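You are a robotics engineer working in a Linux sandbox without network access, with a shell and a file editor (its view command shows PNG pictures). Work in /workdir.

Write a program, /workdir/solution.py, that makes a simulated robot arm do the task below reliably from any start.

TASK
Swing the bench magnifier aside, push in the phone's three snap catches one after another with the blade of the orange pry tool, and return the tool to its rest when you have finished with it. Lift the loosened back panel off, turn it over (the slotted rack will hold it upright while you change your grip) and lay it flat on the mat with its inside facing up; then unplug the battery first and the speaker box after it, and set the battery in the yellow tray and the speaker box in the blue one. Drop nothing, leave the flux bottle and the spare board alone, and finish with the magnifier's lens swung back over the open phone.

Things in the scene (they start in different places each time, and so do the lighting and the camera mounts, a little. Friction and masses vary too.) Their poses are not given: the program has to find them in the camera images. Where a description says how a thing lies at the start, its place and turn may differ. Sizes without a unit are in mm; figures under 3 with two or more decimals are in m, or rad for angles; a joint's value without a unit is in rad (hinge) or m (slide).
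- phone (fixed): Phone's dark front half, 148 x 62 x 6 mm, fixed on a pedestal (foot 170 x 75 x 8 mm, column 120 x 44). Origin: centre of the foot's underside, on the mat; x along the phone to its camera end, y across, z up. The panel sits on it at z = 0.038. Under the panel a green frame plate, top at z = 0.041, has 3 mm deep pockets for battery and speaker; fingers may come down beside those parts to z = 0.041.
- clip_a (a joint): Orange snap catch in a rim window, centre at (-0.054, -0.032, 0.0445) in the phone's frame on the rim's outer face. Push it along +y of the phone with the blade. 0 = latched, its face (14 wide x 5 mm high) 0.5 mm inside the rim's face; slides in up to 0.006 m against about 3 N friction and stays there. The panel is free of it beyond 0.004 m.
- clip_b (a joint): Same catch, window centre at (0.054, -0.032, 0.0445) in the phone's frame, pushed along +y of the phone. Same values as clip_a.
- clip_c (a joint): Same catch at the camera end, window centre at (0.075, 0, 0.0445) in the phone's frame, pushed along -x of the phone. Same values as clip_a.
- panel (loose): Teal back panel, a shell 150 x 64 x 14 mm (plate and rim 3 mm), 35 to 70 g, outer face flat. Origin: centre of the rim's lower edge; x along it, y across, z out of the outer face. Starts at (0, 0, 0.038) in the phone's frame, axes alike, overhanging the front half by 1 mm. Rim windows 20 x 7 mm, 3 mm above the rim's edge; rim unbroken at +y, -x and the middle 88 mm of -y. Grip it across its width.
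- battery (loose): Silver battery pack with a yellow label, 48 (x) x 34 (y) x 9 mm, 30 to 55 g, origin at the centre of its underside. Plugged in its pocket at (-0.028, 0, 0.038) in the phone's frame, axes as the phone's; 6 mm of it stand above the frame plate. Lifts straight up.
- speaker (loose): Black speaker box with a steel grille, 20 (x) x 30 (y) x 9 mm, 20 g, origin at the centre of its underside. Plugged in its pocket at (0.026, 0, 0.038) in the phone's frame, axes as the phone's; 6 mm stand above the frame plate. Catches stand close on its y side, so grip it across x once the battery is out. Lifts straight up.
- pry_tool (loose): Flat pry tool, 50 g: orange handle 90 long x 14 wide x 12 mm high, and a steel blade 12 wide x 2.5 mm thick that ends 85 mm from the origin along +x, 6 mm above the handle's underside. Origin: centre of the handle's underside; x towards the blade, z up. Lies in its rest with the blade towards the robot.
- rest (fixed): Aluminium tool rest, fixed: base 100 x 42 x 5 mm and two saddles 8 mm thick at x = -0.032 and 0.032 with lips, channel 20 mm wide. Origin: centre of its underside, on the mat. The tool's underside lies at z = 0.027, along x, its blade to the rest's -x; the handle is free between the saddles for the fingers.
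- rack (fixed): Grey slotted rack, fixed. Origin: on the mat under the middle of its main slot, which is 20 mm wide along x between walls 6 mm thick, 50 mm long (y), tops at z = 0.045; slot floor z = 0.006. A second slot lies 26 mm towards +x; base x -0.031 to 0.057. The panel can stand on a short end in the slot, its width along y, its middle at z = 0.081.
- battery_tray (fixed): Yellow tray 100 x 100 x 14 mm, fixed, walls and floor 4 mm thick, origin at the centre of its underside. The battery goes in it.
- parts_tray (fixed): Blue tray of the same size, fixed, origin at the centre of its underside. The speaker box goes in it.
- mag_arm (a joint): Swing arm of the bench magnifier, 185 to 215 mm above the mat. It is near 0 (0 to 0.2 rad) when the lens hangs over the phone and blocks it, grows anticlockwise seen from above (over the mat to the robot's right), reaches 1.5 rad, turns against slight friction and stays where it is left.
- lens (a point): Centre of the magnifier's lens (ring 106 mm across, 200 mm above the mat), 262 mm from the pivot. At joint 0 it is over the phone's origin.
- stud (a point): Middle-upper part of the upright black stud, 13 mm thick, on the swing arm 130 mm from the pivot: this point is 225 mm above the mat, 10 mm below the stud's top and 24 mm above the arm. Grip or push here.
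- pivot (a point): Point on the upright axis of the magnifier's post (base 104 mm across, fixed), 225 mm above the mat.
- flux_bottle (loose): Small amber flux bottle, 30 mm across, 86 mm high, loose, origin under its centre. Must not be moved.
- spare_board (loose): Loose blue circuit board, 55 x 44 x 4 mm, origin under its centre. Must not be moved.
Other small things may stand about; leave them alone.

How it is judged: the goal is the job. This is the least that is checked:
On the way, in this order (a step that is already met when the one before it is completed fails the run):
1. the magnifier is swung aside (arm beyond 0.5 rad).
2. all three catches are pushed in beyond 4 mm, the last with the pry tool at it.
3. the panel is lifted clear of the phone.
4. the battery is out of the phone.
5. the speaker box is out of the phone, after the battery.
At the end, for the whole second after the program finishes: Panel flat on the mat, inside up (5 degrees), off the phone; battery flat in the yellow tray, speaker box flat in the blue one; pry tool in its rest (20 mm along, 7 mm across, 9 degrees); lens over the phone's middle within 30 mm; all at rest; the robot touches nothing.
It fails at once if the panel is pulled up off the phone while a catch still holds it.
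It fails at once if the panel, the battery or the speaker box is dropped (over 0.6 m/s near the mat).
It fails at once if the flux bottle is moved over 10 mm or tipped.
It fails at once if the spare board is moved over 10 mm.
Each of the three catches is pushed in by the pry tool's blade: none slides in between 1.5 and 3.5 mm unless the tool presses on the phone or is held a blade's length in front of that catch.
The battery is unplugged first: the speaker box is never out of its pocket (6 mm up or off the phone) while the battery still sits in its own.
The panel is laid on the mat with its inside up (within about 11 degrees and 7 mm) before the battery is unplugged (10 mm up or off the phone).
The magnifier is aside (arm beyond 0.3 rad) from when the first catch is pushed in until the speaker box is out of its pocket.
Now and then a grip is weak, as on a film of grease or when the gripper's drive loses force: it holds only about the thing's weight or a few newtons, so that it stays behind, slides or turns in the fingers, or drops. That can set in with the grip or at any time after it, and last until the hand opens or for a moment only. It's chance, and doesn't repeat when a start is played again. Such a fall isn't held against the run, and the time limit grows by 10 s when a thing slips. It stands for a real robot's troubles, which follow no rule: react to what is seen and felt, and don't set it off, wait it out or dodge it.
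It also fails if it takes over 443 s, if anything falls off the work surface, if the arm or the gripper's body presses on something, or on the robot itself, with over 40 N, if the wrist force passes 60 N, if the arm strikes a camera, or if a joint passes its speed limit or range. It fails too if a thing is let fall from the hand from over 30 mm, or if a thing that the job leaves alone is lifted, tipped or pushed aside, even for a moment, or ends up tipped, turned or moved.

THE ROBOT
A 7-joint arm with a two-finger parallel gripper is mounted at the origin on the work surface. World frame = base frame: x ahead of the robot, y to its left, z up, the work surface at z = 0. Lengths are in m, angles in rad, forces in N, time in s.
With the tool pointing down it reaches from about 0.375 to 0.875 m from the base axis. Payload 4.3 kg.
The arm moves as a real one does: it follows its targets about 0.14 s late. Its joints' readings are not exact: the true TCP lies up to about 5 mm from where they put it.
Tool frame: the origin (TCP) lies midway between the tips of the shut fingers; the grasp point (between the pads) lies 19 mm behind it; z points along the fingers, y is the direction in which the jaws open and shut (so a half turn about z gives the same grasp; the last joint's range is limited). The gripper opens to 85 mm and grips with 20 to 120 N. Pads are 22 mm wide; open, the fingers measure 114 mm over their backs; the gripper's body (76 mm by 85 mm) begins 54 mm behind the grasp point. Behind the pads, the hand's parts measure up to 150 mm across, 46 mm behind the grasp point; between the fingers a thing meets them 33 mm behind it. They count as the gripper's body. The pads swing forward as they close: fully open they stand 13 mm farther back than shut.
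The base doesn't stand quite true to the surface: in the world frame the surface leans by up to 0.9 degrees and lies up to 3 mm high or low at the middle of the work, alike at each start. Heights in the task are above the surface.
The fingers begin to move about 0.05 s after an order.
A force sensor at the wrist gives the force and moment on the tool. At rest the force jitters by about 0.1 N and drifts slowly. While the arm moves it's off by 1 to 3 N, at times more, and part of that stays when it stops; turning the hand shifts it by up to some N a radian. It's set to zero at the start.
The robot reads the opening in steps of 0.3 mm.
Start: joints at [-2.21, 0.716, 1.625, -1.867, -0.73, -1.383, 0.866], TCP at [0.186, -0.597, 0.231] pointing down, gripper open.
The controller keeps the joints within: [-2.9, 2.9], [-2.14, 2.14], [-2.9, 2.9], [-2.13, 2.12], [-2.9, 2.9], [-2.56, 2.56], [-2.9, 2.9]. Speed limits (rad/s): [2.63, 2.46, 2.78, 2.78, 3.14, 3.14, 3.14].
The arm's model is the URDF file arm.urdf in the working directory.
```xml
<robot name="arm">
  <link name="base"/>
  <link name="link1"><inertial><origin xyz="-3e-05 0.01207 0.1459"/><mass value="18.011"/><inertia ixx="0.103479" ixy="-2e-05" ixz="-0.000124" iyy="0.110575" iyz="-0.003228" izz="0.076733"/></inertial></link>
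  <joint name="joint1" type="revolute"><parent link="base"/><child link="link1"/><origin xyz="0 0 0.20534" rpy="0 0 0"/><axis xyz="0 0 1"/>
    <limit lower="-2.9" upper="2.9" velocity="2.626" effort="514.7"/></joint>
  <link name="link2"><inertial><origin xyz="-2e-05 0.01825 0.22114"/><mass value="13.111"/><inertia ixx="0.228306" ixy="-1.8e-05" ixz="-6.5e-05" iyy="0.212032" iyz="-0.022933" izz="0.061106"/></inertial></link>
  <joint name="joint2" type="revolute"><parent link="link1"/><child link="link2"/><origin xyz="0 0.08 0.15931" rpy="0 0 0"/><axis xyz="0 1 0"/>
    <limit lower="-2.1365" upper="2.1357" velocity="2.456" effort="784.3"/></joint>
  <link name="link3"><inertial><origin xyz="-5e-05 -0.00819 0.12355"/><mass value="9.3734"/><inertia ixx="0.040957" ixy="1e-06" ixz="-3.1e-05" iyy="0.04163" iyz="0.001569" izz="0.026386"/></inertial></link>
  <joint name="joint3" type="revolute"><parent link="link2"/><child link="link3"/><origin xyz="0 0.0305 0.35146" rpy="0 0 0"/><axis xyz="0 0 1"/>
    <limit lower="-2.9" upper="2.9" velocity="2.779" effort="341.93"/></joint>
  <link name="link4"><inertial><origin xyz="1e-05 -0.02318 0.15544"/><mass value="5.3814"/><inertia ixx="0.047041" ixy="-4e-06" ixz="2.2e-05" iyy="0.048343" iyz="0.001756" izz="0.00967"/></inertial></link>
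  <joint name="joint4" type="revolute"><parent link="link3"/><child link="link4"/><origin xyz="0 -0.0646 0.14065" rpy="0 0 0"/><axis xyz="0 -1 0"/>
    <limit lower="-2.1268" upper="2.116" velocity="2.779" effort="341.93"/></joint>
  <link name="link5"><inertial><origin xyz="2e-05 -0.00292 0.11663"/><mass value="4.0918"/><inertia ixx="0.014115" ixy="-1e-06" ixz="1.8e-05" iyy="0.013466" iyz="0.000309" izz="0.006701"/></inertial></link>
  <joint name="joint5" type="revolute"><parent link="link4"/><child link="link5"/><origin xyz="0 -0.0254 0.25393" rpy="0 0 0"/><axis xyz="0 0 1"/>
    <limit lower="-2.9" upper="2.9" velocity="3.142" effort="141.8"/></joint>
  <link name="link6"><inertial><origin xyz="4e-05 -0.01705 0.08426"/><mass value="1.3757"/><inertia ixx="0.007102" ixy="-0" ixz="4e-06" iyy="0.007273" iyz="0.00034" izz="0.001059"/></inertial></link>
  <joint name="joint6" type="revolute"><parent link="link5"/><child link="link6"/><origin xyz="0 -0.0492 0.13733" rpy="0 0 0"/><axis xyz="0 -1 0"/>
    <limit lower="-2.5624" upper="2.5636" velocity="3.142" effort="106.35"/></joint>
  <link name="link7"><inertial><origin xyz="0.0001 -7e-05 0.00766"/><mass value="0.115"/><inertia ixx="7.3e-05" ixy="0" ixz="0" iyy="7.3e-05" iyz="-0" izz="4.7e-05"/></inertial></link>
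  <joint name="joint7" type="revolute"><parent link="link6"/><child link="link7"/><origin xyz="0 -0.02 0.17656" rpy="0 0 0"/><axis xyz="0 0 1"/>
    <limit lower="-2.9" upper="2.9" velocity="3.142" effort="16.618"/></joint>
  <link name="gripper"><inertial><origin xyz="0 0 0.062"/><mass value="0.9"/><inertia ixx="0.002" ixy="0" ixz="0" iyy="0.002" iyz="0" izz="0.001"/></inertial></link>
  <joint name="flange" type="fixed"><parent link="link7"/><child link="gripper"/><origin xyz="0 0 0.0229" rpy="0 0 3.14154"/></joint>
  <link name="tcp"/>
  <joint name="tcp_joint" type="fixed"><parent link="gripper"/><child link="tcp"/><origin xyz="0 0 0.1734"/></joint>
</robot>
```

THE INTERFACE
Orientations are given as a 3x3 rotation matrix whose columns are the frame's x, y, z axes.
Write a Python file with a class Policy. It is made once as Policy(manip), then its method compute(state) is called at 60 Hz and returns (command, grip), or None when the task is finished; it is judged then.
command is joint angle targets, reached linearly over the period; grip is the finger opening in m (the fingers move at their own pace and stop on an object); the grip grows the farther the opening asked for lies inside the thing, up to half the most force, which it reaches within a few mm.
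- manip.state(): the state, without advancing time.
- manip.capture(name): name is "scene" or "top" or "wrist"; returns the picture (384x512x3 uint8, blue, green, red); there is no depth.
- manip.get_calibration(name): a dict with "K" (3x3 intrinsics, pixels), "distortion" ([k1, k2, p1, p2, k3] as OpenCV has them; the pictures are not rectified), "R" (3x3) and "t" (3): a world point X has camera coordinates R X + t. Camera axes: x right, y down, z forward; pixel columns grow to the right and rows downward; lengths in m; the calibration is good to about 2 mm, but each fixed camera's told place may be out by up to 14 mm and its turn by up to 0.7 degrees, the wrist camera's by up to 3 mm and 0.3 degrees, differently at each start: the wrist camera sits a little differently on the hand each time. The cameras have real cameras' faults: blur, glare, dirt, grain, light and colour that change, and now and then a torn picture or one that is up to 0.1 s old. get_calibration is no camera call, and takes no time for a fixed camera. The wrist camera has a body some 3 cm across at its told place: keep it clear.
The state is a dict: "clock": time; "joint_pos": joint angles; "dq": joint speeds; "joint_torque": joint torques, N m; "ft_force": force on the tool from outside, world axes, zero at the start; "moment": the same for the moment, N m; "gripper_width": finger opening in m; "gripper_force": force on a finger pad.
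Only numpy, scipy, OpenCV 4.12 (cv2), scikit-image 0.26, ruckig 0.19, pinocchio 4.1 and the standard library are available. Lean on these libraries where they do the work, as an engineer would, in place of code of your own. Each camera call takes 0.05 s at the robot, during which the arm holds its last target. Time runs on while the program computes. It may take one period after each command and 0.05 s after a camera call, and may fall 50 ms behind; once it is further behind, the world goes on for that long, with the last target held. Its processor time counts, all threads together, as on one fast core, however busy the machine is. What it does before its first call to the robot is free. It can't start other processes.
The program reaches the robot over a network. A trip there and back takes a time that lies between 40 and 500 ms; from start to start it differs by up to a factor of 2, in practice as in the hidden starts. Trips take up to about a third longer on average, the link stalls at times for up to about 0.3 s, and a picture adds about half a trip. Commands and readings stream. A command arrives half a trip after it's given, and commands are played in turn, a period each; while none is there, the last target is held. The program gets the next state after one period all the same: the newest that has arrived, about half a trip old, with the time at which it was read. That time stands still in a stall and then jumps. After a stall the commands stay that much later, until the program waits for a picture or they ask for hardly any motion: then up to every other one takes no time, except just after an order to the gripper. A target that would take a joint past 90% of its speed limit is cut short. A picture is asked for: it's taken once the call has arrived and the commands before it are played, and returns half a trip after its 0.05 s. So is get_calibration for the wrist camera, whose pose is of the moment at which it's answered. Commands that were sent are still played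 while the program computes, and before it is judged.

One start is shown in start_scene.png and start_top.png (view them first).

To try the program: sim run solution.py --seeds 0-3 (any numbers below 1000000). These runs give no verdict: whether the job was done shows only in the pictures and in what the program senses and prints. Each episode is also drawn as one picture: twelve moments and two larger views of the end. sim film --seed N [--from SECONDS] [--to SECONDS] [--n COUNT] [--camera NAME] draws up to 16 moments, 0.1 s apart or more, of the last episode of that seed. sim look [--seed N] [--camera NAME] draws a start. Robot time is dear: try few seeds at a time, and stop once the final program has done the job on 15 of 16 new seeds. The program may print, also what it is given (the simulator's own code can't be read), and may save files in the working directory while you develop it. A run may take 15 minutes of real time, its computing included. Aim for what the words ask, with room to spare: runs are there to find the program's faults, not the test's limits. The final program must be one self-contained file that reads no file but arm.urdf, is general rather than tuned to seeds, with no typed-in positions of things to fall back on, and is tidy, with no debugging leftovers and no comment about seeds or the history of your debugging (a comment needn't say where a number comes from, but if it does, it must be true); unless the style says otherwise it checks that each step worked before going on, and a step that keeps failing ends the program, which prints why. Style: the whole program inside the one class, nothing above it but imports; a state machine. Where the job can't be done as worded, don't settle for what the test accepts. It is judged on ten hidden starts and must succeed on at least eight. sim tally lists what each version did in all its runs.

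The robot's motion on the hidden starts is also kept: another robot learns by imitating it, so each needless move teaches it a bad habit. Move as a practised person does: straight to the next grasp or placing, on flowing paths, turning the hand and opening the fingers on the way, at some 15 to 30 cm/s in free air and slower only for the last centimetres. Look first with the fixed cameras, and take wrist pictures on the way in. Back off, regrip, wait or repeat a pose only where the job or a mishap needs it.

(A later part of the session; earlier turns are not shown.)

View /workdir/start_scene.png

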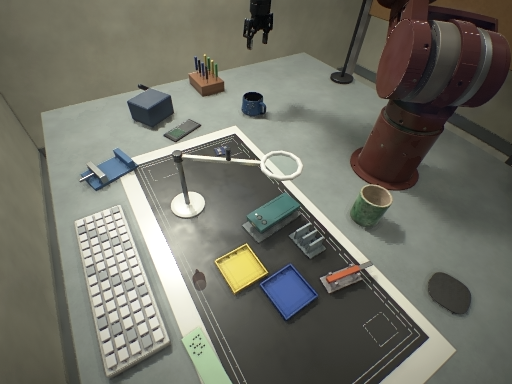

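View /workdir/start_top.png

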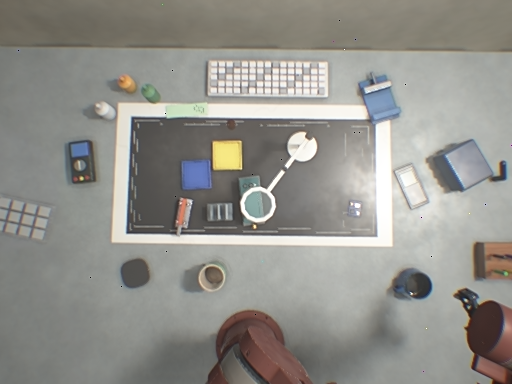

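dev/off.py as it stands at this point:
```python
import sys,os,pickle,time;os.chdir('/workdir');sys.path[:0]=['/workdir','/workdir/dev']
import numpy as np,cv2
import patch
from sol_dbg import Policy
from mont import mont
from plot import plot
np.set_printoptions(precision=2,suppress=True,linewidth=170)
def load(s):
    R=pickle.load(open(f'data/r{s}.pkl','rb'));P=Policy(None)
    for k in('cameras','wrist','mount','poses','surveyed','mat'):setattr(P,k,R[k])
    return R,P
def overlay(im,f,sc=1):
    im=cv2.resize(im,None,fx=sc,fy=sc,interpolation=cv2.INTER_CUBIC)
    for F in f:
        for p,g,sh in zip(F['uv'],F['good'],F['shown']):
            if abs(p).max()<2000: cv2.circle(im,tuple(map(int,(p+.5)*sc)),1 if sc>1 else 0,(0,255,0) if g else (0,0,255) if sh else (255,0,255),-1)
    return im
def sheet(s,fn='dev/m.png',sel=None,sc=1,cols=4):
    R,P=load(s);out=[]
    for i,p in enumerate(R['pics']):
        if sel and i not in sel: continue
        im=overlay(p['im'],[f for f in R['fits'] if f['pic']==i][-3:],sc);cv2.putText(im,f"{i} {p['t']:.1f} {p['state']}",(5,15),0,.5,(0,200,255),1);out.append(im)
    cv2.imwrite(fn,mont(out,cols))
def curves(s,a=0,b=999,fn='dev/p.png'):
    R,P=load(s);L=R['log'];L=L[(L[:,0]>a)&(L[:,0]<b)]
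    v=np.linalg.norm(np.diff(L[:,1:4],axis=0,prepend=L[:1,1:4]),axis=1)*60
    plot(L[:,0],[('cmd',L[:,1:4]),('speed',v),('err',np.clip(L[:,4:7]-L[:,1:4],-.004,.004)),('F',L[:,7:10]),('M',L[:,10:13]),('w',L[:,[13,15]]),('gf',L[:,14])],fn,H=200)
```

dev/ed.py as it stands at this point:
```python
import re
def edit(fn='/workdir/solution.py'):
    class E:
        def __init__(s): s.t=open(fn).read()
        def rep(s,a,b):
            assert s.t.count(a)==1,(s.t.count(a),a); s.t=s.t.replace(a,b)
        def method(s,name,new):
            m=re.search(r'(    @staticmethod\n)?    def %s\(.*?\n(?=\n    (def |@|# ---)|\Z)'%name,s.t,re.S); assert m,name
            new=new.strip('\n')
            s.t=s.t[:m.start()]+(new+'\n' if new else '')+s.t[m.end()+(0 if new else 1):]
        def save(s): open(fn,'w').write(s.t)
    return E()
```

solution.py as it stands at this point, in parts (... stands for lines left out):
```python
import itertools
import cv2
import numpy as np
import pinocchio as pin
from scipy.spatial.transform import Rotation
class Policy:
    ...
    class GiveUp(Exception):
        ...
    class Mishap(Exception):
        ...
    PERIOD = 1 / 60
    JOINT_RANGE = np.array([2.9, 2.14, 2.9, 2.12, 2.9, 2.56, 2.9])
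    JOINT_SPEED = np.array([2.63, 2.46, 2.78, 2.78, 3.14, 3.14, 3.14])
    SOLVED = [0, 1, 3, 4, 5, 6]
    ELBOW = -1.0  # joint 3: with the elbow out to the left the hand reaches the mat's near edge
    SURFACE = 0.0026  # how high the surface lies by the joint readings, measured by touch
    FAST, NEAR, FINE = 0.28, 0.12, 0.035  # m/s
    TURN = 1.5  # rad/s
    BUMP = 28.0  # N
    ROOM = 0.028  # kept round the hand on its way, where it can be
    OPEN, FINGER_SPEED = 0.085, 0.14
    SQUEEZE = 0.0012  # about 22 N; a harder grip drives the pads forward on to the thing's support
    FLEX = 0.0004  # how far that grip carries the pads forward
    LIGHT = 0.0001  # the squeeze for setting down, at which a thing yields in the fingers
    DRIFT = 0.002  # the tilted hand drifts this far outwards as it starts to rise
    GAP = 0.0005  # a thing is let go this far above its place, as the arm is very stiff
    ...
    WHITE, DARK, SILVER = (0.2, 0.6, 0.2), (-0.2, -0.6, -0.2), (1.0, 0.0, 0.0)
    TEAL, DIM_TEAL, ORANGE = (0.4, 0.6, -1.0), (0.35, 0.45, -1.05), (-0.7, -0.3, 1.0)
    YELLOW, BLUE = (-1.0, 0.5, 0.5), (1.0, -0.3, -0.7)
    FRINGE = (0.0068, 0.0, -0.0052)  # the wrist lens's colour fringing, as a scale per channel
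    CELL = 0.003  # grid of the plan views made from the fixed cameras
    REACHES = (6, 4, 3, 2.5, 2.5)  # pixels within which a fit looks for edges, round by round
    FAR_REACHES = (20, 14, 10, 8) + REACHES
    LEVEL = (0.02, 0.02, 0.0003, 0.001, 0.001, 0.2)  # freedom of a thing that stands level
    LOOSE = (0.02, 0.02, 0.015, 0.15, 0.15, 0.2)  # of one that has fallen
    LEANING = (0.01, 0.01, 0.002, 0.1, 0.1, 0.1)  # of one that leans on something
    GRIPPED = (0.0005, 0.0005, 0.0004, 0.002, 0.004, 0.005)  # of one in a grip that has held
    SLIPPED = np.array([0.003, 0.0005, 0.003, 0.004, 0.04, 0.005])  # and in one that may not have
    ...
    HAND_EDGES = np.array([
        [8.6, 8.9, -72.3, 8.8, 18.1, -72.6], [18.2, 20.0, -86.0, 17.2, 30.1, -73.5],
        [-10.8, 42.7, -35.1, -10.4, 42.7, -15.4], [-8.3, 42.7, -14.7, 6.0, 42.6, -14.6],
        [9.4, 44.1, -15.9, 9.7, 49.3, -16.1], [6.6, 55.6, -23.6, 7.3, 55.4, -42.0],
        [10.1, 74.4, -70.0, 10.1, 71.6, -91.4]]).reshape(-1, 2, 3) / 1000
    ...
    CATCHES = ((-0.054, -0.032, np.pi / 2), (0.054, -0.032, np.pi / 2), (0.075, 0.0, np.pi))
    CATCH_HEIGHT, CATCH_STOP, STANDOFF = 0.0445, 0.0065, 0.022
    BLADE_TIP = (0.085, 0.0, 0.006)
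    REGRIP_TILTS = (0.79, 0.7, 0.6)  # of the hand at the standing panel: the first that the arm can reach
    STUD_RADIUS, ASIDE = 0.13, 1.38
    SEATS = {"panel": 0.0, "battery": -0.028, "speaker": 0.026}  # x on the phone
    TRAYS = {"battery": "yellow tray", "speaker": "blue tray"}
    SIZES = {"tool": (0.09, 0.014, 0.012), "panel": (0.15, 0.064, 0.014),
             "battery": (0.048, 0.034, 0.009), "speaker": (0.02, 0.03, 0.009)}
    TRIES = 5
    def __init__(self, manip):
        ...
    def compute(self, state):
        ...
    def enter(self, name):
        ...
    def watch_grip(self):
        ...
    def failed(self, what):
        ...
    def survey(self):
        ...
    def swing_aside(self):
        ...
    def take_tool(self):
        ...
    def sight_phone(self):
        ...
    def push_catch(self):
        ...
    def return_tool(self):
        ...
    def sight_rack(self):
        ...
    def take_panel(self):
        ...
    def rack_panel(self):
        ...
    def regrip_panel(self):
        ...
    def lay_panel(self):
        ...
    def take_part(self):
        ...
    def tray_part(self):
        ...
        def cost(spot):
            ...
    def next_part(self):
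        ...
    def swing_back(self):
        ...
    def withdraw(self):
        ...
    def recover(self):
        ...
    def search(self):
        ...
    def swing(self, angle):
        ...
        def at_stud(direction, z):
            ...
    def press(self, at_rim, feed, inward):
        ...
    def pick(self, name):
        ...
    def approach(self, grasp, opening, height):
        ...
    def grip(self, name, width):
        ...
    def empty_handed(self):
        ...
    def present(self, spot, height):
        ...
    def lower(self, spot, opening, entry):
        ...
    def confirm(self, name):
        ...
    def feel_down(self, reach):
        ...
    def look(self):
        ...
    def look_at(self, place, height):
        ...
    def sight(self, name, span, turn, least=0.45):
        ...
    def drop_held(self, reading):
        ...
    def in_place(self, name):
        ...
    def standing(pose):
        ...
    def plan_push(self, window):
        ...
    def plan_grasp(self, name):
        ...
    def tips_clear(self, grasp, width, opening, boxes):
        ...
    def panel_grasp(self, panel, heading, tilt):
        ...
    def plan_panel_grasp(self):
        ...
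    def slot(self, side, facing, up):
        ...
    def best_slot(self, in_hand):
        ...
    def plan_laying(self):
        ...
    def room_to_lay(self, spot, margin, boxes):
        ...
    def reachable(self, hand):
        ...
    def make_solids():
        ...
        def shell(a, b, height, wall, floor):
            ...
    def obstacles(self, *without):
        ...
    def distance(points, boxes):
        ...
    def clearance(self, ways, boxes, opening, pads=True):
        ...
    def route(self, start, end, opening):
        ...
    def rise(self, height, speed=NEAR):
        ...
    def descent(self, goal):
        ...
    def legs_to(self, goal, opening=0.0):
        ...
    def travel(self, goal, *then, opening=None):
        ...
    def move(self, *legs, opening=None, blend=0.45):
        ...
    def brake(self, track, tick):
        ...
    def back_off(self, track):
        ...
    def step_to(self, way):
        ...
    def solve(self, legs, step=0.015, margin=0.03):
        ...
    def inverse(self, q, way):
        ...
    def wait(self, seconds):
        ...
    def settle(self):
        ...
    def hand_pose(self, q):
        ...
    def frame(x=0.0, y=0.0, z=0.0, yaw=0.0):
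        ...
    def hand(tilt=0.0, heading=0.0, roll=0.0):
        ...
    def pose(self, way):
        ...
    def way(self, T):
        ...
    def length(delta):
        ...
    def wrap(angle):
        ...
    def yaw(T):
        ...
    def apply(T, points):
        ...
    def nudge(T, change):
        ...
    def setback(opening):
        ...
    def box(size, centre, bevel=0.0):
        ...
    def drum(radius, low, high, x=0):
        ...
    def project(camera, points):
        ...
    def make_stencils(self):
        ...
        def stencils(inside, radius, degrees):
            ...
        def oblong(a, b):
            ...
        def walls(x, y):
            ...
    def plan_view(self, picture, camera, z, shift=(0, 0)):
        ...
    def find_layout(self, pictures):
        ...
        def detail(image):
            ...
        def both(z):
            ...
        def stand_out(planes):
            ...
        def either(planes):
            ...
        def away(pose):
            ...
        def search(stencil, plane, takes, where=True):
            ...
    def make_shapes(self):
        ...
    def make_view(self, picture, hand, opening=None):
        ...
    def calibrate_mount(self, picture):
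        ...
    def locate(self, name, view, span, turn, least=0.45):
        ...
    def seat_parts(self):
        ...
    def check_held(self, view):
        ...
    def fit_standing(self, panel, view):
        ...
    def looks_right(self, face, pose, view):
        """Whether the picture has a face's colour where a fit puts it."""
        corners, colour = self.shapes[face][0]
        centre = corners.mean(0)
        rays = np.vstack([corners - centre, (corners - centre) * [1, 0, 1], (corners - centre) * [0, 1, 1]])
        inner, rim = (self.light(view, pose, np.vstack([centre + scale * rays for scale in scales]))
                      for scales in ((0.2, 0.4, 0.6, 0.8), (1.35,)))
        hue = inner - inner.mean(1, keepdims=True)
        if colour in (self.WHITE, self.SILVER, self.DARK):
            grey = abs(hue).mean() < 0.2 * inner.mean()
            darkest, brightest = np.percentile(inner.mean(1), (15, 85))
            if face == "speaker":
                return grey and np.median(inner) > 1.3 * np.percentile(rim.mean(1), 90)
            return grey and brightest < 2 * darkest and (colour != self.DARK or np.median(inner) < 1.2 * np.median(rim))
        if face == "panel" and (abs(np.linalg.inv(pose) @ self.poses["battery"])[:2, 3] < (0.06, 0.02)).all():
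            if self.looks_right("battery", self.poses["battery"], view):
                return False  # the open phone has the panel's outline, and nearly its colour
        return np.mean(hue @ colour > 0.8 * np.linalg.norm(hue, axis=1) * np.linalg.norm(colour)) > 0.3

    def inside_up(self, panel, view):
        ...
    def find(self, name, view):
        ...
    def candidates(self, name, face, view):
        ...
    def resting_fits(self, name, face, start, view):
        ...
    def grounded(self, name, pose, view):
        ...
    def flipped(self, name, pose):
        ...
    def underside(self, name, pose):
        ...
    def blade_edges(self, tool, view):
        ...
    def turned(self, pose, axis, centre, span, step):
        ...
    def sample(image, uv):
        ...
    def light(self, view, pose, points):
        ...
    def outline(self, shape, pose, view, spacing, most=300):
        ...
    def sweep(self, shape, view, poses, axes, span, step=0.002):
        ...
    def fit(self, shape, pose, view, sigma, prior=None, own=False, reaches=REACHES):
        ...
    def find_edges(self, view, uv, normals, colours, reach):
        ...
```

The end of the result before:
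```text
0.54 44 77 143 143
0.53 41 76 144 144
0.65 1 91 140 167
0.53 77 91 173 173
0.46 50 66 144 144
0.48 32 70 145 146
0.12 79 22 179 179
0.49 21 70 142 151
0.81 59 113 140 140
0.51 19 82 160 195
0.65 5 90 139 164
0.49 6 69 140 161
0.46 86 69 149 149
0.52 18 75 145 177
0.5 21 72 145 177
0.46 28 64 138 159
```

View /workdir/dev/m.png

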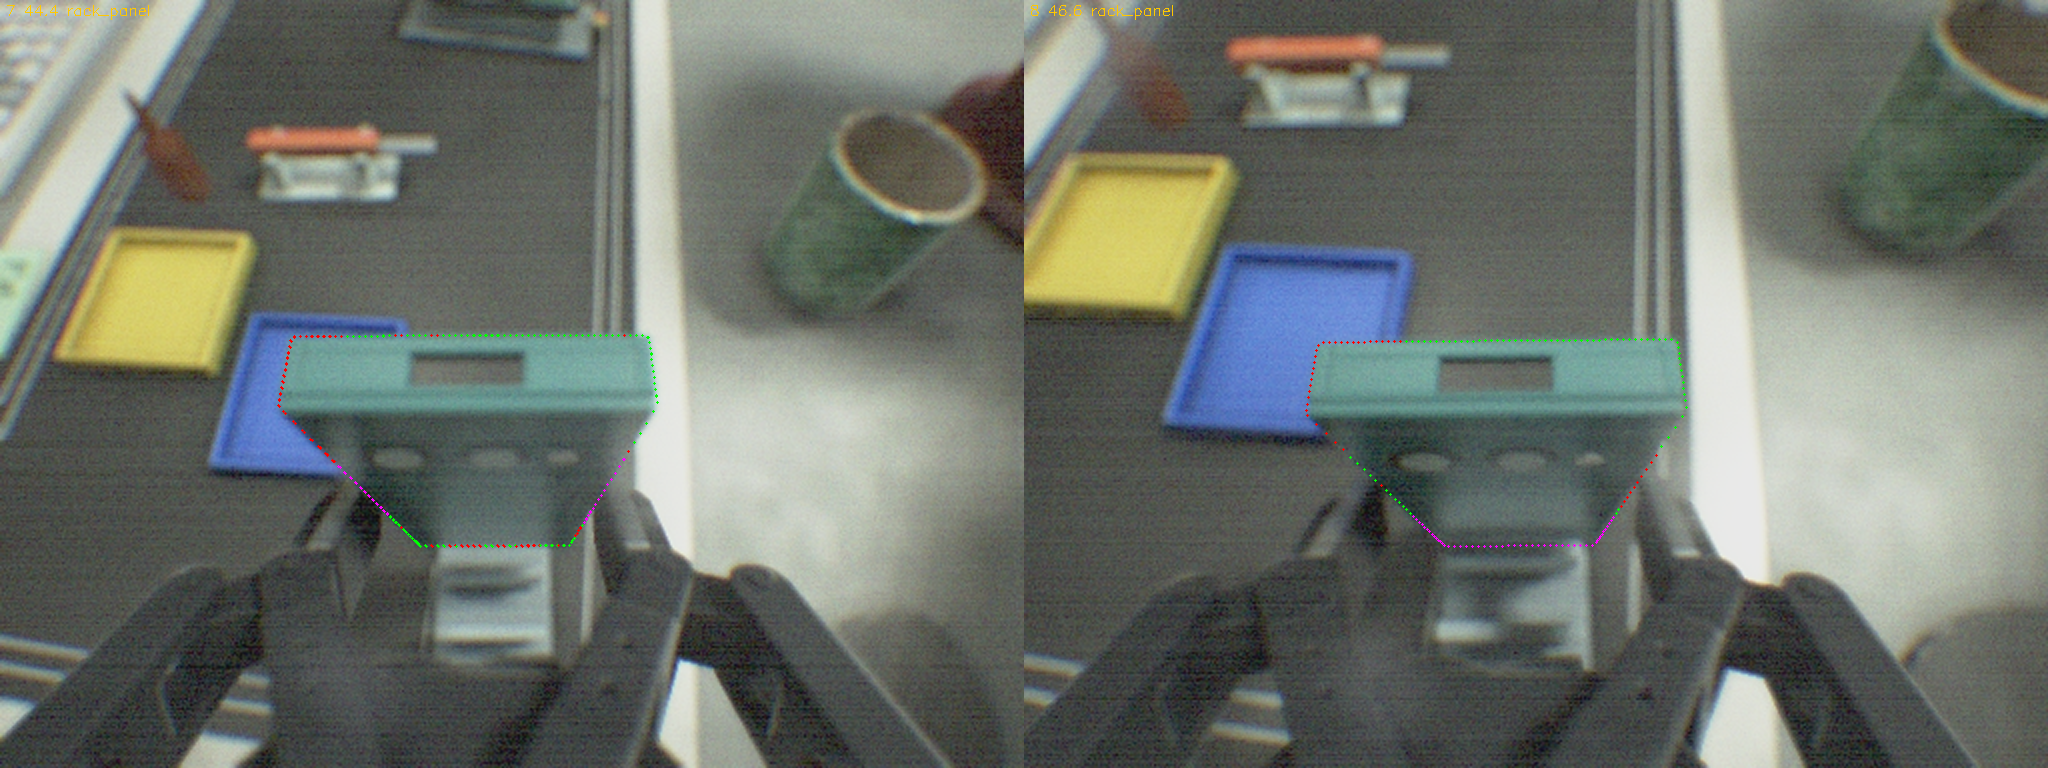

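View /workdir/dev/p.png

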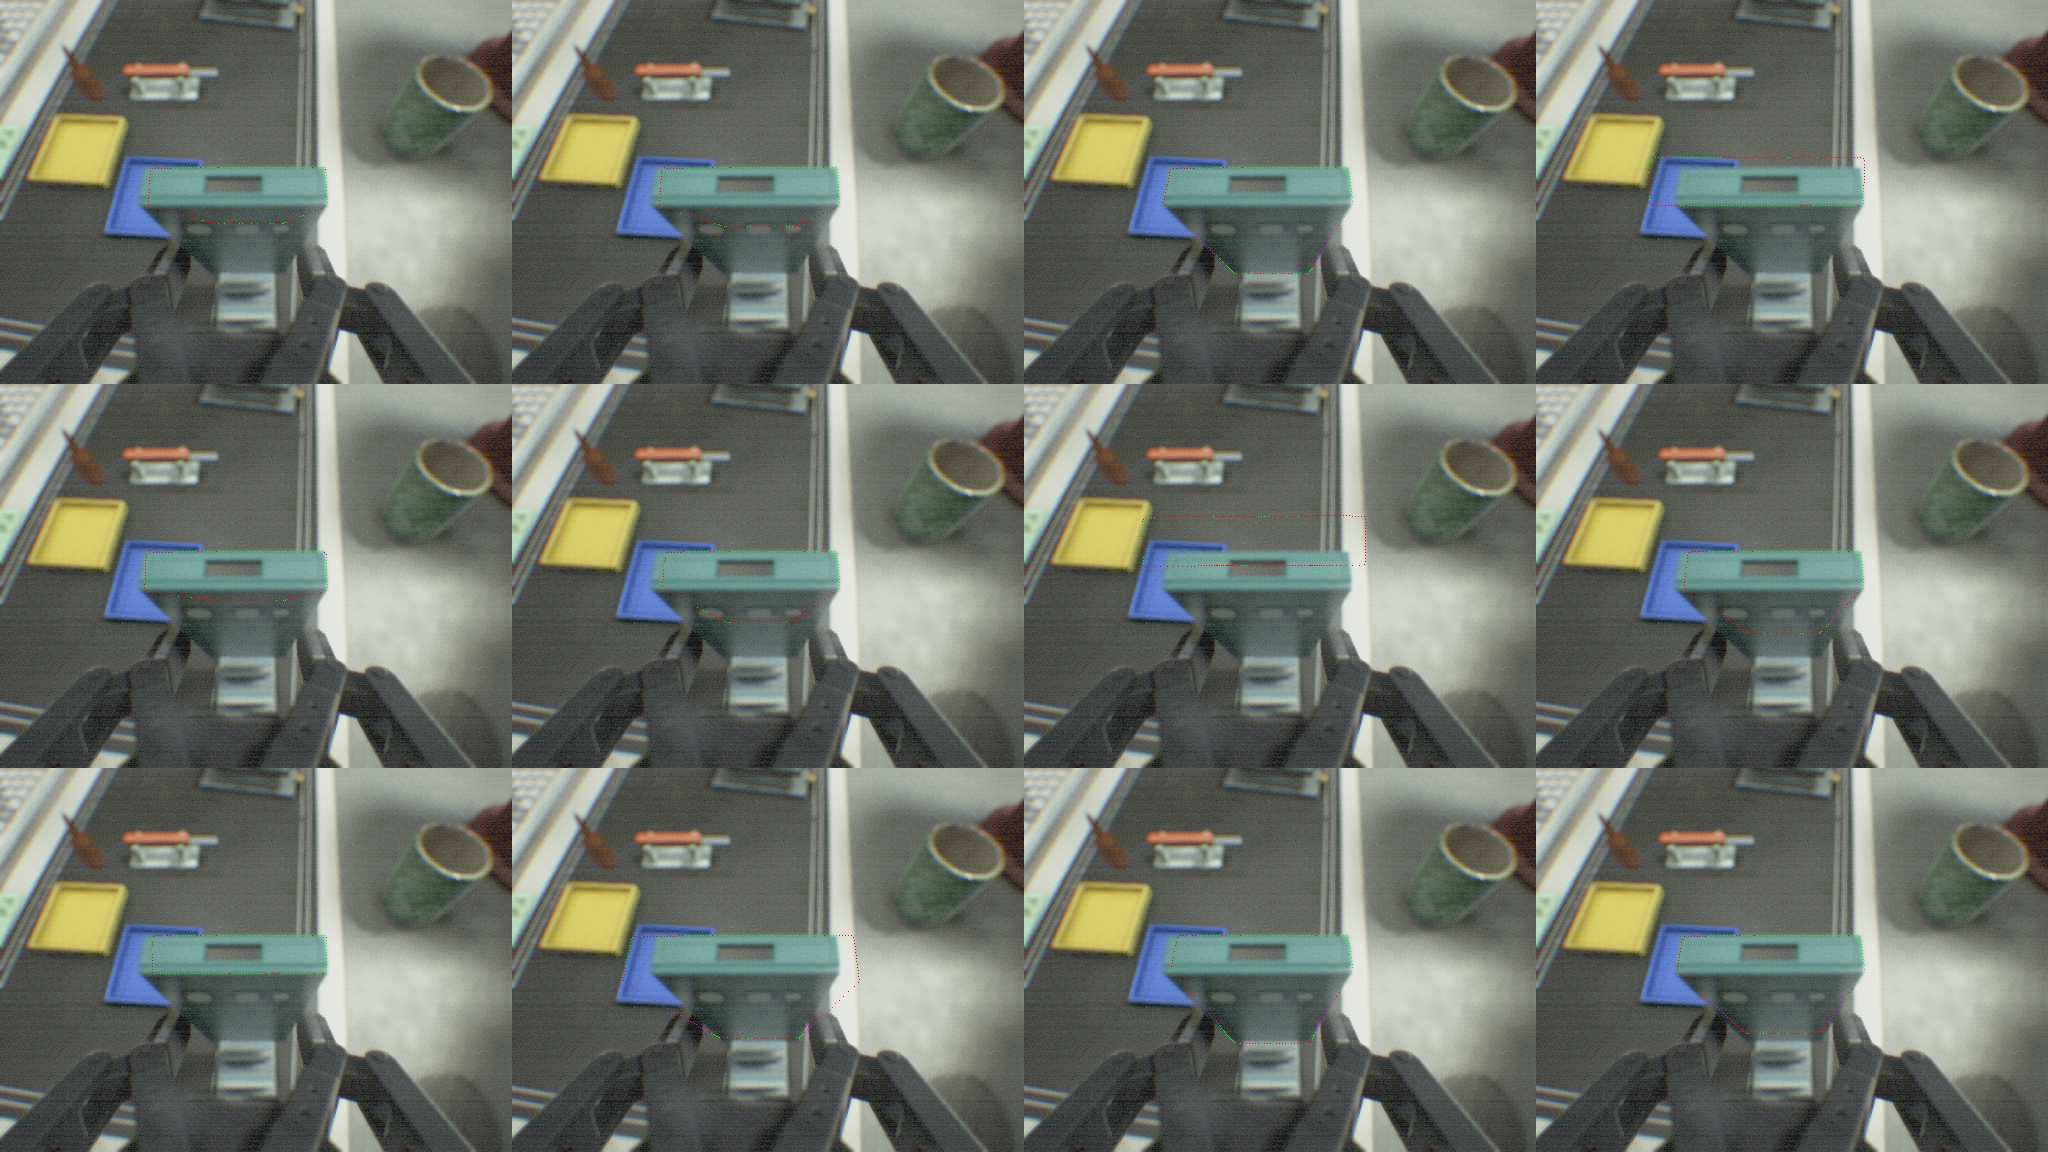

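```bash
cd /workdir/dev; cp ../solution.py v_validate1.py; cat > t11.py <<'EOF'
from off import *
import glob,re
cols=eval(sys.argv[1])
res={c:[] for c in cols}
for s in sorted(int(re.findall(r'r(\d+)\.pkl',f)[0]) for f in glob.glob('data/r[0-9]*.pkl')):
    R,P=load(s)
    for i,p in enumerate(R['pics']):
        F=[f for f in R['fits'] if f['pic']==i and f['name'] in('panel','standing')]
        if not F: continue
        v=P.make_view(p['im'],p['hand'],p['opening']);P.poses=dict(p['poses']);o=[]
        best=max(F,key=lambda f:f['q'])
        for c in cols:
            P.shapes['panel']=[(P.shapes['panel'][0][0],c)]
            if p['held']: T,q=P.fit(P.shapes['panel'],best['pose'],v,P.SLIPPED,own=True);k='held'
            elif p['state']=='rack_panel': T,q=P.fit_standing(p['poses']['panel'],v);k='stand'
            else: T,q=P.fit(P.shapes['panel'],best['pose'],v,P.LEVEL if p['state']=='lay_panel' else P.LEANING,own=p['state']!='lay_panel');k=p['state']
            if not o: T0=T
            o.append((round(float(q),2),round(float(np.linalg.norm(P.apply(T-T0,[[x,0,.007] for x in(-.075,.075)]),axis=1).max()*1e3),1),int(P.looks_right('panel',T,v))));res[c].append(q)
        print(s,i,k,*o)
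for c in cols:print(c,np.mean(res[c]),np.percentile(res[c],[5,10,25]))
EOF
OMP_NUM_THREADS=1 python t11.py "[(.35,.45,-1.05),(.15,.65,-1.05),(.05,.75,-1.05),(0,.85,-1.05)]"
```

```text
0 7 held (0.57, 0.0, 1) (0.56, 0.0, 1) (0.53, 0.3, 1) (0.55, 0.4, 1)
0 8 stand (0.94, 0.0, 1) (0.94, 0.0, 1) (0.94, 0.0, 1) (0.97, 0.0, 1)
0 9 lay_panel (0.66, 0.0, 1) (0.65, 0.4, 1) (0.7, 0.8, 1) (0.73, 1.0, 1)
1 7 held (0.94, 0.0, 1) (0.96, 0.0, 1) (0.96, 0.1, 1) (0.98, 0.1, 1)
1 8 stand (1.0, 0.0, 1) (0.98, 0.0, 1) (0.98, 0.0, 1) (0.98, 0.1, 1)
1 9 lay_panel (0.94, 0.0, 1) (0.93, 0.0, 1) (0.94, 0.0, 1) (0.94, 0.1, 1)
2 7 held (0.94, 0.0, 1) (1.0, 0.0, 1) (0.99, 0.1, 1) (1.0, 0.1, 1)
2 8 stand (0.99, 0.0, 1) (0.99, 0.1, 1) (0.99, 0.1, 1) (0.99, 0.1, 1)
2 9 lay_panel (0.91, 0.0, 1) (0.92, 0.1, 1) (0.91, 0.1, 1) (0.94, 0.1, 1)
3 7 held (0.84, 0.0, 1) (0.85, 0.1, 1) (0.83, 0.2, 1) (0.71, 0.3, 1)
3 8 stand (0.92, 0.0, 1) (0.91, 0.0, 1) (0.91, 0.1, 1) (0.89, 0.2, 1)
3 9 lay_panel (0.85, 0.0, 1) (0.85, 0.0, 1) (0.85, 0.0, 1) (0.85, 0.2, 1)
4 7 held (0.86, 0.0, 1) (0.86, 0.1, 1) (0.86, 0.1, 1) (0.83, 0.2, 1)
4 8 stand (0.98, 0.0, 1) (0.98, 0.1, 1) (0.98, 0.1, 1) (0.98, 0.3, 1)
4 9 lay_panel (0.98, 0.0, 1) (0.98, 0.0, 1) (0.97, 0.1, 1) (0.97, 0.1, 1)
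5 7 held (0.87, 0.0, 1) (0.87, 0.0, 1) (0.87, 0.1, 1) (0.94, 0.1, 1)
5 8 stand (0.97, 0.0, 1) (0.98, 0.0, 1) (0.97, 0.0, 1) (0.97, 0.0, 1)
5 9 lay_panel (0.89, 0.0, 1) (0.88, 0.0, 1) (0.89, 0.0, 1) (0.89, 0.1, 1)
6 7 held (0.74, 0.0, 1) (0.74, 0.1, 1) (0.76, 0.1, 1) (0.72, 0.1, 1)
6 8 stand (0.91, 0.0, 1) (0.91, 0.1, 1) (0.9, 0.2, 1) (0.89, 0.3, 1)
6 9 lay_panel (0.76, 0.0, 1) (0.79, 0.1, 1) (0.8, 0.1, 1) (0.82, 0.2, 1)
7 7 held (0.47, 0.0, 1) (0.61, 1.9, 1) (0.62, 1.9, 1) (0.48, 4.6, 0)
7 8 stand (0.53, 0.0, 1) (0.57, 0.2, 1) (0.6, 0.3, 1) (0.57, 0.5, 0)
7 9 search (0.56, 0.0, 0) (0.63, 0.5, 0) (0.59, 0.5, 0) (0.63, 0.4, 0)
7 10 lay_panel (0.31, 0.0, 1) (0.29, 0.2, 1) (0.25, 0.5, 1) (0.3, 0.6, 0)
8 7 search (0.96, 0.0, 1) (0.96, 0.1, 1) (0.96, 0.0, 1) (0.97, 0.3, 1)
8 8 search (0.97, 0.0, 1) (0.96, 0.1, 1) (0.96, 0.1, 1) (0.98, 0.2, 1)
9 16 search (0.99, 0.0, 1) (0.99, 0.2, 1) (0.99, 0.2, 1) (0.98, 0.3, 1)
9 17 search (0.92, 0.0, 1) (0.91, 0.1, 1) (0.91, 0.1, 1) (0.94, 0.3, 1)
9 18 held (0.86, 0.0, 1) (0.9, 0.1, 1) (0.9, 0.1, 1) (0.92, 0.1, 1)
9 19 held (0.69, 0.0, 1) (0.69, 0.0, 1) (0.68, 0.0, 1) (0.69, 0.1, 1)
9 20 stand (0.99, 0.0, 1) (1.0, 0.0, 1) (1.0, 0.0, 1) (1.0, 0.0, 1)
9 21 lay_panel (0.85, 0.0, 1) (0.86, 0.1, 1) (0.87, 0.1, 1) (0.89, 0.1, 1)
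10 9 held (0.83, 0.0, 1) (0.88, 0.1, 1) (0.99, 0.2, 1) (1.0, 0.3, 1)
10 10 stand (0.96, 0.0, 1) (0.97, 0.1, 1) (1.0, 0.1, 1) (1.0, 0.1, 1)
10 11 search (0.98, 0.0, 1) (0.98, 0.2, 1) (0.98, 0.5, 1) (1.0, 0.8, 1)
13 11 held (0.41, 0.0, 1) (0.42, 0.2, 1) (0.42, 0.2, 1) (0.43, 0.5, 1)
13 12 search (0.82, 0.0, 1) (0.82, 0.2, 1) (0.82, 0.2, 1) (0.82, 0.3, 1)
13 13 search (0.92, 0.0, 1) (0.92, 0.1, 1) (0.92, 0.2, 1) (0.94, 0.3, 1)
13 14 held (0.45, 0.0, 1) (0.46, 0.0, 1) (0.46, 0.2, 1) (0.47, 0.3, 1)
13 15 held (0.35, 0.0, 1) (0.35, 0.1, 1) (0.34, 0.4, 1) (0.34, 0.7, 1)
13 16 stand (0.47, 0.0, 1) (0.46, 0.2, 1) (0.45, 0.2, 1) (0.43, 1.5, 1)
13 17 search (0.97, 0.0, 1) (0.98, 0.2, 1) (0.97, 0.2, 1) (0.98, 0.7, 1)
13 18 search (0.76, 0.0, 1) (0.77, 0.1, 1) (0.76, 0.1, 1) (0.73, 0.2, 1)
13 19 search (0.39, 0.0, 0) (0.39, 0.3, 1) (0.4, 0.4, 1) (0.4, 1.0, 0)
13 20 search (0.93, 0.0, 1) (0.93, 0.1, 1) (0.93, 0.1, 1) (0.95, 0.3, 1)
13 21 search (0.79, 0.0, 1) (0.79, 0.1, 1) (0.79, 0.2, 1) (0.74, 0.3, 1)
13 22 search (0.83, 0.0, 1) (0.86, 0.2, 1) (0.87, 0.2, 1) (0.86, 0.3, 1)
13 23 search (0.94, 0.0, 1) (0.96, 0.2, 1) (0.98, 0.3, 1) (0.99, 0.8, 1)
13 24 search (0.81, 0.0, 1) (0.81, 1.2, 1) (0.76, 1.8, 1) (0.79, 1.4, 1)
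13 25 search (0.84, 0.0, 1) (0.83, 0.3, 1) (0.83, 0.1, 1) (0.81, 0.3, 1)
18 7 held (0.9, 0.0, 1) (0.9, 0.2, 1) (0.94, 0.3, 1) (0.96, 0.4, 1)
18 8 stand (1.0, 0.0, 1) (0.99, 0.1, 1) (0.99, 0.1, 1) (0.97, 0.2, 1)
18 9 lay_panel (0.78, 0.0, 1) (0.78, 0.0, 1) (0.78, 0.0, 1) (0.79, 0.1, 1)
101 7 held (0.83, 0.0, 1) (0.82, 0.2, 1) (0.82, 0.2, 1) (0.82, 0.3, 1)
101 8 stand (0.96, 0.0, 1) (0.96, 0.0, 1) (0.94, 0.1, 1) (0.93, 0.2, 1)
101 9 lay_panel (0.96, 0.0, 1) (0.96, 0.1, 1) (0.96, 0.1, 1) (0.96, 0.2, 1)
110 10 held (0.77, 0.0, 1) (0.76, 0.2, 1) (0.75, 0.3, 0) (0.71, 0.8, 0)
110 11 stand (0.81, 0.0, 1) (0.81, 0.1, 1) (0.81, 0.1, 1) (0.77, 0.3, 0)
110 12 lay_panel (0.72, 0.0, 1) (0.73, 0.1, 1) (0.74, 0.1, 1) (0.78, 0.1, 1)
116 7 held (0.76, 0.0, 1) (0.76, 0.1, 1) (0.76, 0.3, 1) (0.74, 0.6, 1)
116 8 stand (0.86, 0.0, 1) (0.9, 0.2, 1) (0.89, 0.2, 1) (0.91, 0.6, 1)
116 9 lay_panel (0.54, 0.0, 0) (0.54, 0.3, 0) (0.53, 0.5, 0) (0.55, 2.2, 0)
116 10 search (0.97, 0.0, 1) (0.98, 0.2, 1) (0.98, 0.1, 1) (0.99, 0.2, 1)
118 7 search (0.99, 0.0, 1) (0.99, 0.1, 1) (0.98, 0.3, 1) (0.98, 0.4, 1)
118 8 search (0.99, 0.0, 1) (0.99, 0.2, 1) (0.99, 0.2, 1) (0.98, 0.4, 1)
118 9 held (0.98, 0.0, 1) (0.99, 0.1, 1) (0.98, 0.1, 1) (0.99, 0.1, 1)
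118 10 held (0.82, 0.0, 1) (0.82, 0.1, 1) (0.81, 0.1, 1) (0.81, 0.1, 1)
118 11 stand (0.92, 0.0, 1) (0.92, 0.0, 1) (0.92, 0.0, 1) (0.93, 0.1, 1)
118 12 lay_panel (0.88, 0.0, 1) (0.87, 0.0, 1) (0.84, 0.1, 1) (0.85, 0.1, 1)
119 7 held (0.75, 0.0, 1) (0.79, 0.1, 1) (0.81, 0.2, 1) (0.79, 0.5, 1)
119 8 stand (0.77, 0.0, 1) (0.77, 0.1, 1) (0.78, 0.1, 1) (0.93, 0.2, 1)
119 9 lay_panel (0.91, 0.0, 1) (0.91, 0.0, 1) (0.91, 0.0, 1) (0.9, 0.0, 1)
124 7 held (0.61, 0.0, 1) (0.59, 0.1, 1) (0.58, 0.2, 1) (0.52, 0.3, 1)
124 8 stand (0.68, 0.0, 1) (0.68, 0.2, 1) (0.66, 0.2, 1) (0.72, 0.4, 1)
124 9 lay_panel (0.79, 0.0, 1) (0.8, 1.0, 1) (0.76, 1.3, 1) (0.8, 1.4, 1)
126 7 held (0.9, 0.0, 1) (0.89, 0.1, 1) (0.89, 0.1, 1) (0.84, 0.1, 1)
126 8 stand (0.99, 0.0, 1) (0.99, 0.0, 1) (0.98, 0.0, 1) (0.96, 0.1, 1)
126 9 lay_panel (0.8, 0.0, 1) (0.78, 0.0, 1) (0.79, 0.1, 1) (0.88, 0.4, 1)
129 7 held (0.67, 0.0, 1) (0.7, 0.0, 1) (0.82, 0.1, 1) (0.84, 0.1, 1)
129 8 stand (0.99, 0.0, 1) (0.99, 0.0, 1) (0.99, 0.1, 1) (0.99, 0.1, 0)
129 9 lay_panel (0.95, 0.0, 1) (0.94, 0.0, 1) (0.94, 0.0, 1) (0.94, 0.1, 1)
134 16 held (0.84, 0.0, 1) (0.84, 0.1, 1) (0.84, 0.1, 1) (0.94, 0.4, 1)
134 17 stand (0.9, 0.0, 1) (0.91, 0.1, 1) (0.91, 0.1, 1) (0.93, 0.2, 1)
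134 18 lay_panel (0.79, 0.0, 1) (0.78, 0.0, 1) (0.78, 0.1, 1) (0.78, 0.1, 1)
143 8 held (0.72, 0.0, 1) (0.69, 0.2, 1) (0.71, 0.3, 1) (0.71, 0.4, 1)
143 9 stand (0.71, 0.0, 1) (0.75, 0.2, 1) (0.71, 0.3, 1) (0.72, 0.3, 1)
143 10 lay_panel (0.57, 0.0, 1) (0.55, 0.3, 1) (0.58, 1.5, 1) (0.57, 0.5, 1)
206 7 held (0.63, 0.0, 1) (0.66, 0.6, 1) (0.71, 0.9, 1) (0.71, 1.2, 1)
206 8 stand (0.64, 0.0, 1) (0.68, 0.1, 1) (0.82, 0.1, 1) (0.79, 0.2, 1)
206 9 lay_panel (0.82, 0.0, 1) (0.82, 0.0, 1) (0.8, 0.1, 1) (0.81, 0.1, 1)
(0.35, 0.45, -1.05) 0.8116831071021721 [0.46 0.56 0.74]
(0.15, 0.65, -1.05) 0.8184838354181875 [0.46 0.57 0.75]
(0.05, 0.75, -1.05) 0.8213459252664248 [0.46 0.58 0.76]
(0, 0.85, -1.05) 0.8253180715941775 [0.45 0.55 0.74]
```

```bash
cd /workdir/dev; python - <<'EOF'
from ed import edit
e=edit()
e.rep('(0.35, 0.45, -1.05)','(0.05, 0.75, -1.05)')
e.rep('''        return np.mean(hue @ colour > 0.8 * np.linalg.norm(hue, axis=1) * np.linalg.norm(colour)) > 0.3
''','''        colour = self.TEAL if face == "panel" else colour
        return np.mean(hue @ colour > 0.8 * np.linalg.norm(hue, axis=1) * np.linalg.norm(colour)) > 0.3
''')
e.save()
EOF
cat > t12.py <<'EOF'
from off import *
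import glob,re
for s in sorted(int(re.findall(r'r(\d+)\.pkl',f)[0]) for f in glob.glob('data/r[0-9]*.pkl')):
    R,P=load(s)
    for i,p in enumerate(R['pics']):
        if not p['held']: continue
        name=p['held']
        v=P.make_view(p['im'],p['hand'],p['opening']);P.poses=dict(p['poses'])
        if name=='tool': v={**v,'open':np.full_like(v['open'],255)}
        hand=v['hand'];shape=P.shapes[name];expected=hand@p['in_hand']
        _,ag=P.fit(shape,expected,v,P.GRIPPED,own=True)
        T,_=P.fit(shape,expected,v,P.SLIPPED,own=True);T,ql=P.fit(shape,T,v,P.SLIPPED,prior=expected,own=True)
        mv=lambda T:np.linalg.norm(P.apply(T-expected,[[x,0,.006] for x in(-.08,.08)]),axis=1).max()*1e3
        pads=P.apply(hand,[0,0,-.005-P.setback(p['opening'])])
        starts=P.sweep(shape,v,P.turned(expected,hand[:3,1],pads,.9,.05),expected[:3,::2].T[:2],.036,.003)
        o=[]
        grid=np.mgrid[-.009:.009:7j,0:1,-.035:-.002:12j].reshape(3,-1).T-[0,0,P.setback(p['opening'])]
        def ov(T):
            q=P.apply(np.linalg.inv(T)@hand,grid)-[0,0,P.SIZES[name][2]/2]
            return int((abs(q)<np.divide(P.SIZES[name],2)).all(1).sum())
        for st in starts[:16]:
            U,q=P.fit(shape,st,v,2*P.SLIPPED,own=True,reaches=P.FAR_REACHES[2:])
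            if mv(U)>8:o.append((round(float(q),2),round(mv(U)),ov(U)))
        o.sort(reverse=True)
        print(s,i,name,p['state'],f'ag {ag:.2f} loc {ql:.2f} {mv(T):.1f} ov {ov(expected)}',o[:3], '<<<' if o and o[0][0]>max(ql+.1,.6) else '')
EOF
OMP_NUM_THREADS=1 python t12.py | sort -k3,3 -s
```

```text
0 7 panel rack_panel ag 0.52 loc 0.53 1.4 ov 10 [(0.63, 23, 15), (0.62, 25, 22), (0.57, 63, 0)] <<<
1 7 panel rack_panel ag 0.96 loc 0.96 1.1 ov 10 [(0.86, 80, 0), (0.86, 71, 0), (0.73, 38, 0)] 
2 7 panel rack_panel ag 1.00 loc 1.00 1.2 ov 10 [(0.7, 37, 0), (0.7, 37, 0), (0.67, 17, 1)] 
3 7 panel rack_panel ag 0.75 loc 0.78 1.0 ov 10 [(0.75, 51, 35), (0.66, 81, 0), (0.65, 38, 0)] 
4 7 panel rack_panel ag 0.86 loc 0.85 1.4 ov 12 [(0.61, 18, 1), (0.59, 21, 0), (0.59, 20, 1)] 
5 7 panel rack_panel ag 0.84 loc 0.87 1.6 ov 10 [(0.73, 20, 1), (0.68, 42, 0), (0.67, 42, 0)] 
6 7 panel rack_panel ag 0.70 loc 0.73 0.9 ov 10 [(0.75, 70, 0), (0.74, 38, 0), (0.74, 38, 0)] 
7 7 panel rack_panel ag 0.65 loc 0.61 1.6 ov 12 [(0.63, 21, 33), (0.49, 25, 0), (0.49, 23, 0)] 
9 18 panel rack_panel ag 0.83 loc 0.88 1.7 ov 11 [(0.63, 22, 0), (0.61, 22, 0), (0.61, 21, 0)] 
9 19 panel rack_panel ag 0.69 loc 0.69 0.7 ov 9 [(0.67, 48, 35), (0.59, 65, 0), (0.59, 21, 0)] 
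10 9 panel rack_panel ag 0.99 loc 0.99 0.9 ov 10 [(0.68, 38, 0), (0.68, 38, 0), (0.67, 12, 3)] 
13 11 panel rack_panel ag 0.05 loc 0.06 0.8 ov 10 [(0.53, 53, 28), (0.51, 51, 32), (0.45, 40, 13)] 
13 14 panel rack_panel ag 0.11 loc 0.44 4.3 ov 10 [(0.97, 26, 9), (0.8, 25, 33), (0.55, 73, 0)] <<<
13 15 panel rack_panel ag 0.00 loc 0.00 0.0 ov 10 [(0.93, 43, 19), (0.78, 37, 35), (0.54, 71, 52)] <<<
18 7 panel rack_panel ag 0.94 loc 0.93 0.8 ov 12 [(0.44, 64, 0), (0.43, 58, 0), (0.36, 59, 0)] 
101 7 panel rack_panel ag 0.82 loc 0.82 0.6 ov 10 [(0.87, 56, 0), (0.84, 81, 0), (0.83, 72, 0)] 
110 10 panel rack_panel ag 0.72 loc 0.76 1.5 ov 12 [(0.6, 9, 12), (0.47, 11, 11), (0.44, 16, 9)] 
116 7 panel rack_panel ag 0.76 loc 0.76 0.9 ov 10 [(0.69, 42, 38), (0.62, 38, 39), (0.59, 41, 0)] 
118 9 panel rack_panel ag 0.97 loc 0.99 1.9 ov 10 [(0.78, 21, 0), (0.77, 21, 0), (0.77, 21, 0)] 
118 10 panel rack_panel ag 0.77 loc 0.78 1.7 ov 10 [(0.81, 20, 1), (0.81, 20, 1), (0.8, 78, 0)] 
119 7 panel rack_panel ag 0.80 loc 0.81 1.0 ov 10 [(0.61, 35, 0), (0.6, 35, 0), (0.59, 73, 0)] 
124 7 panel rack_panel ag 0.53 loc 0.56 1.2 ov 12 [(0.61, 15, 12), (0.61, 15, 12), (0.58, 17, 14)] 
126 7 panel rack_panel ag 0.89 loc 0.88 0.6 ov 12 [(0.57, 95, 0), (0.56, 13, 4), (0.54, 24, 0)] 
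129 7 panel rack_panel ag 0.83 loc 0.81 0.7 ov 10 [(0.82, 71, 0), (0.66, 37, 0), (0.65, 38, 0)] 
134 16 panel rack_panel ag 0.86 loc 0.83 1.1 ov 10 [(0.78, 80, 0), (0.71, 39, 37), (0.69, 41, 0)] 
143 8 panel rack_panel ag 0.61 loc 0.70 2.3 ov 10 [(0.65, 25, 2), (0.65, 23, 3), (0.64, 28, 38)] 
206 7 panel rack_panel ag 0.74 loc 0.71 0.8 ov 10 [(0.88, 69, 0), (0.78, 60, 0), (0.66, 18, 31)] <<<
0 4 tool sight_phone ag 0.95 loc 0.99 2.5 ov 28 [(0.99, 13, 14), (0.99, 11, 14), (0.96, 9, 28)] 
1 4 tool sight_phone ag 0.88 loc 0.95 2.5 ov 28 [(0.95, 9, 21), (0.95, 8, 28), (0.94, 14, 23)] 
2 4 tool sight_phone ag 0.81 loc 0.86 2.4 ov 28 [(0.86, 9, 28), (0.85, 12, 28), (0.8, 29, 11)] 
3 4 tool sight_phone ag 0.82 loc 0.87 2.3 ov 28 [(0.93, 12, 28), (0.91, 13, 28), (0.88, 26, 26)] 
4 4 tool sight_phone ag 0.82 loc 0.82 0.9 ov 28 [(0.85, 28, 14), (0.85, 27, 10), (0.85, 22, 14)] 
5 4 tool sight_phone ag 0.91 loc 0.93 2.1 ov 28 [(0.94, 20, 6), (0.94, 16, 7), (0.94, 13, 12)] 
6 4 tool sight_phone ag 0.81 loc 0.82 2.5 ov 28 [(0.83, 16, 28), (0.82, 14, 28), (0.82, 8, 28)] 
7 4 tool sight_phone ag 0.92 loc 0.98 3.1 ov 28 [(0.97, 9, 14), (0.96, 8, 28), (0.95, 17, 7)] 
8 4 tool sight_phone ag 0.97 loc 0.98 1.8 ov 28 [(0.98, 17, 15), (0.97, 14, 18), (0.97, 11, 21)] 
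9 5 tool sight_phone ag 0.88 loc 0.95 5.6 ov 28 [(0.95, 14, 7), (0.95, 10, 14), (0.94, 10, 28)] 
9 6 tool return_tool ag 0.93 loc 0.96 2.0 ov 24 [(0.96, 25, 0), (0.95, 30, 0), (0.95, 19, 6)] 
9 7 tool return_tool ag 0.84 loc 0.85 2.5 ov 24 [(0.87, 11, 14), (0.84, 107, 0), (0.83, 23, 4)] 
9 9 tool sight_phone ag 0.88 loc 0.95 4.8 ov 28 [(0.97, 10, 21), (0.96, 20, 11), (0.96, 18, 12)] 
9 10 tool return_tool ag 0.97 loc 0.97 1.9 ov 21 [(0.97, 11, 14), (0.96, 13, 13), (0.95, 23, 3)] 
9 11 tool return_tool ag 0.83 loc 0.88 1.9 ov 21 [(0.89, 13, 14), (0.88, 16, 12), (0.87, 9, 17)] 
9 13 tool sight_phone ag 0.86 loc 0.96 3.7 ov 28 [(0.97, 14, 14), (0.97, 11, 14), (0.96, 17, 10)] 
10 4 tool sight_phone ag 0.96 loc 0.99 2.0 ov 28 [(0.96, 16, 11), (0.96, 13, 14), (0.96, 10, 17)] 
13 4 tool sight_phone ag 0.81 loc 0.87 2.4 ov 28 [(0.96, 9, 14), (0.95, 12, 7), (0.95, 10, 21)] 
13 5 tool return_tool ag 0.88 loc 0.88 1.8 ov 28 [(0.99, 11, 14), (0.98, 16, 0), (0.98, 14, 0)] <<<
13 6 tool return_tool ag 0.76 loc 0.85 4.3 ov 28 [(0.86, 19, 5), (0.86, 13, 10), (0.86, 9, 14)] 
13 8 tool sight_phone ag 0.83 loc 0.92 2.5 ov 28 [(0.93, 23, 7), (0.93, 18, 11), (0.93, 9, 21)] 
18 4 tool sight_phone ag 0.94 loc 0.97 2.1 ov 28 [(0.99, 17, 10), (0.99, 14, 14), (0.98, 8, 21)] 
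101 4 tool sight_phone ag 0.96 loc 0.96 1.7 ov 28 [(0.96, 14, 15), (0.96, 12, 19), (0.96, 8, 21)] 
110 4 tool sight_phone ag 0.84 loc 0.94 8.3 ov 28 [(0.95, 10, 7), (0.94, 21, 0), (0.94, 15, 0)] 
110 5 tool return_tool ag 0.88 loc 0.99 8.6 ov 28 [(1.0, 9, 21), (0.99, 16, 0), (0.99, 13, 21)] 
110 7 tool sight_phone ag 0.89 loc 0.96 1.8 ov 28 [(0.96, 12, 21), (0.96, 11, 21), (0.95, 12, 28)] 
116 4 tool sight_phone ag 0.87 loc 0.94 2.3 ov 28 [(0.95, 17, 11), (0.95, 8, 28), (0.94, 13, 14)] 
118 4 tool sight_phone ag 0.95 loc 1.00 2.6 ov 28 [(0.99, 16, 12), (0.99, 13, 14), (0.99, 10, 17)] 
119 4 tool sight_phone ag 0.83 loc 0.86 2.4 ov 28 [(0.87, 13, 17), (0.86, 10, 21), (0.82, 29, 4)] 
124 4 tool sight_phone ag 0.88 loc 0.92 1.2 ov 28 [(0.93, 9, 28), (0.92, 16, 14), (0.91, 11, 20)] 
126 4 tool sight_phone ag 0.74 loc 0.85 3.2 ov 28 [(0.9, 19, 26), (0.9, 18, 28), (0.9, 11, 28)] 
129 4 tool sight_phone ag 0.91 loc 0.91 1.3 ov 28 [(0.92, 16, 14), (0.92, 13, 18), (0.92, 12, 23)] 
134 9 tool sight_phone ag 0.81 loc 0.89 2.3 ov 28 [(1.0, 12, 28), (0.97, 13, 29), (0.96, 9, 28)] <<<
134 10 tool return_tool ag 0.86 loc 0.90 3.1 ov 28 [(0.92, 8, 28), (0.9, 27, 11), (0.9, 27, 11)] 
134 11 tool return_tool ag 0.76 loc 0.76 1.1 ov 28 [(0.76, 11, 28), (0.75, 9, 23), (0.74, 19, 16)] 
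134 13 tool sight_phone ag 0.79 loc 0.88 3.2 ov 28 [(0.93, 18, 28), (0.93, 18, 28), (0.91, 25, 29)] 
143 5 tool sight_phone ag 0.90 loc 0.99 2.9 ov 28 [(1.0, 9, 25), (0.98, 13, 29), (0.98, 12, 28)] 
206 4 tool sight_phone ag 0.91 loc 0.97 2.6 ov 28 [(0.98, 8, 20), (0.95, 11, 14), (0.94, 18, 8)]
```

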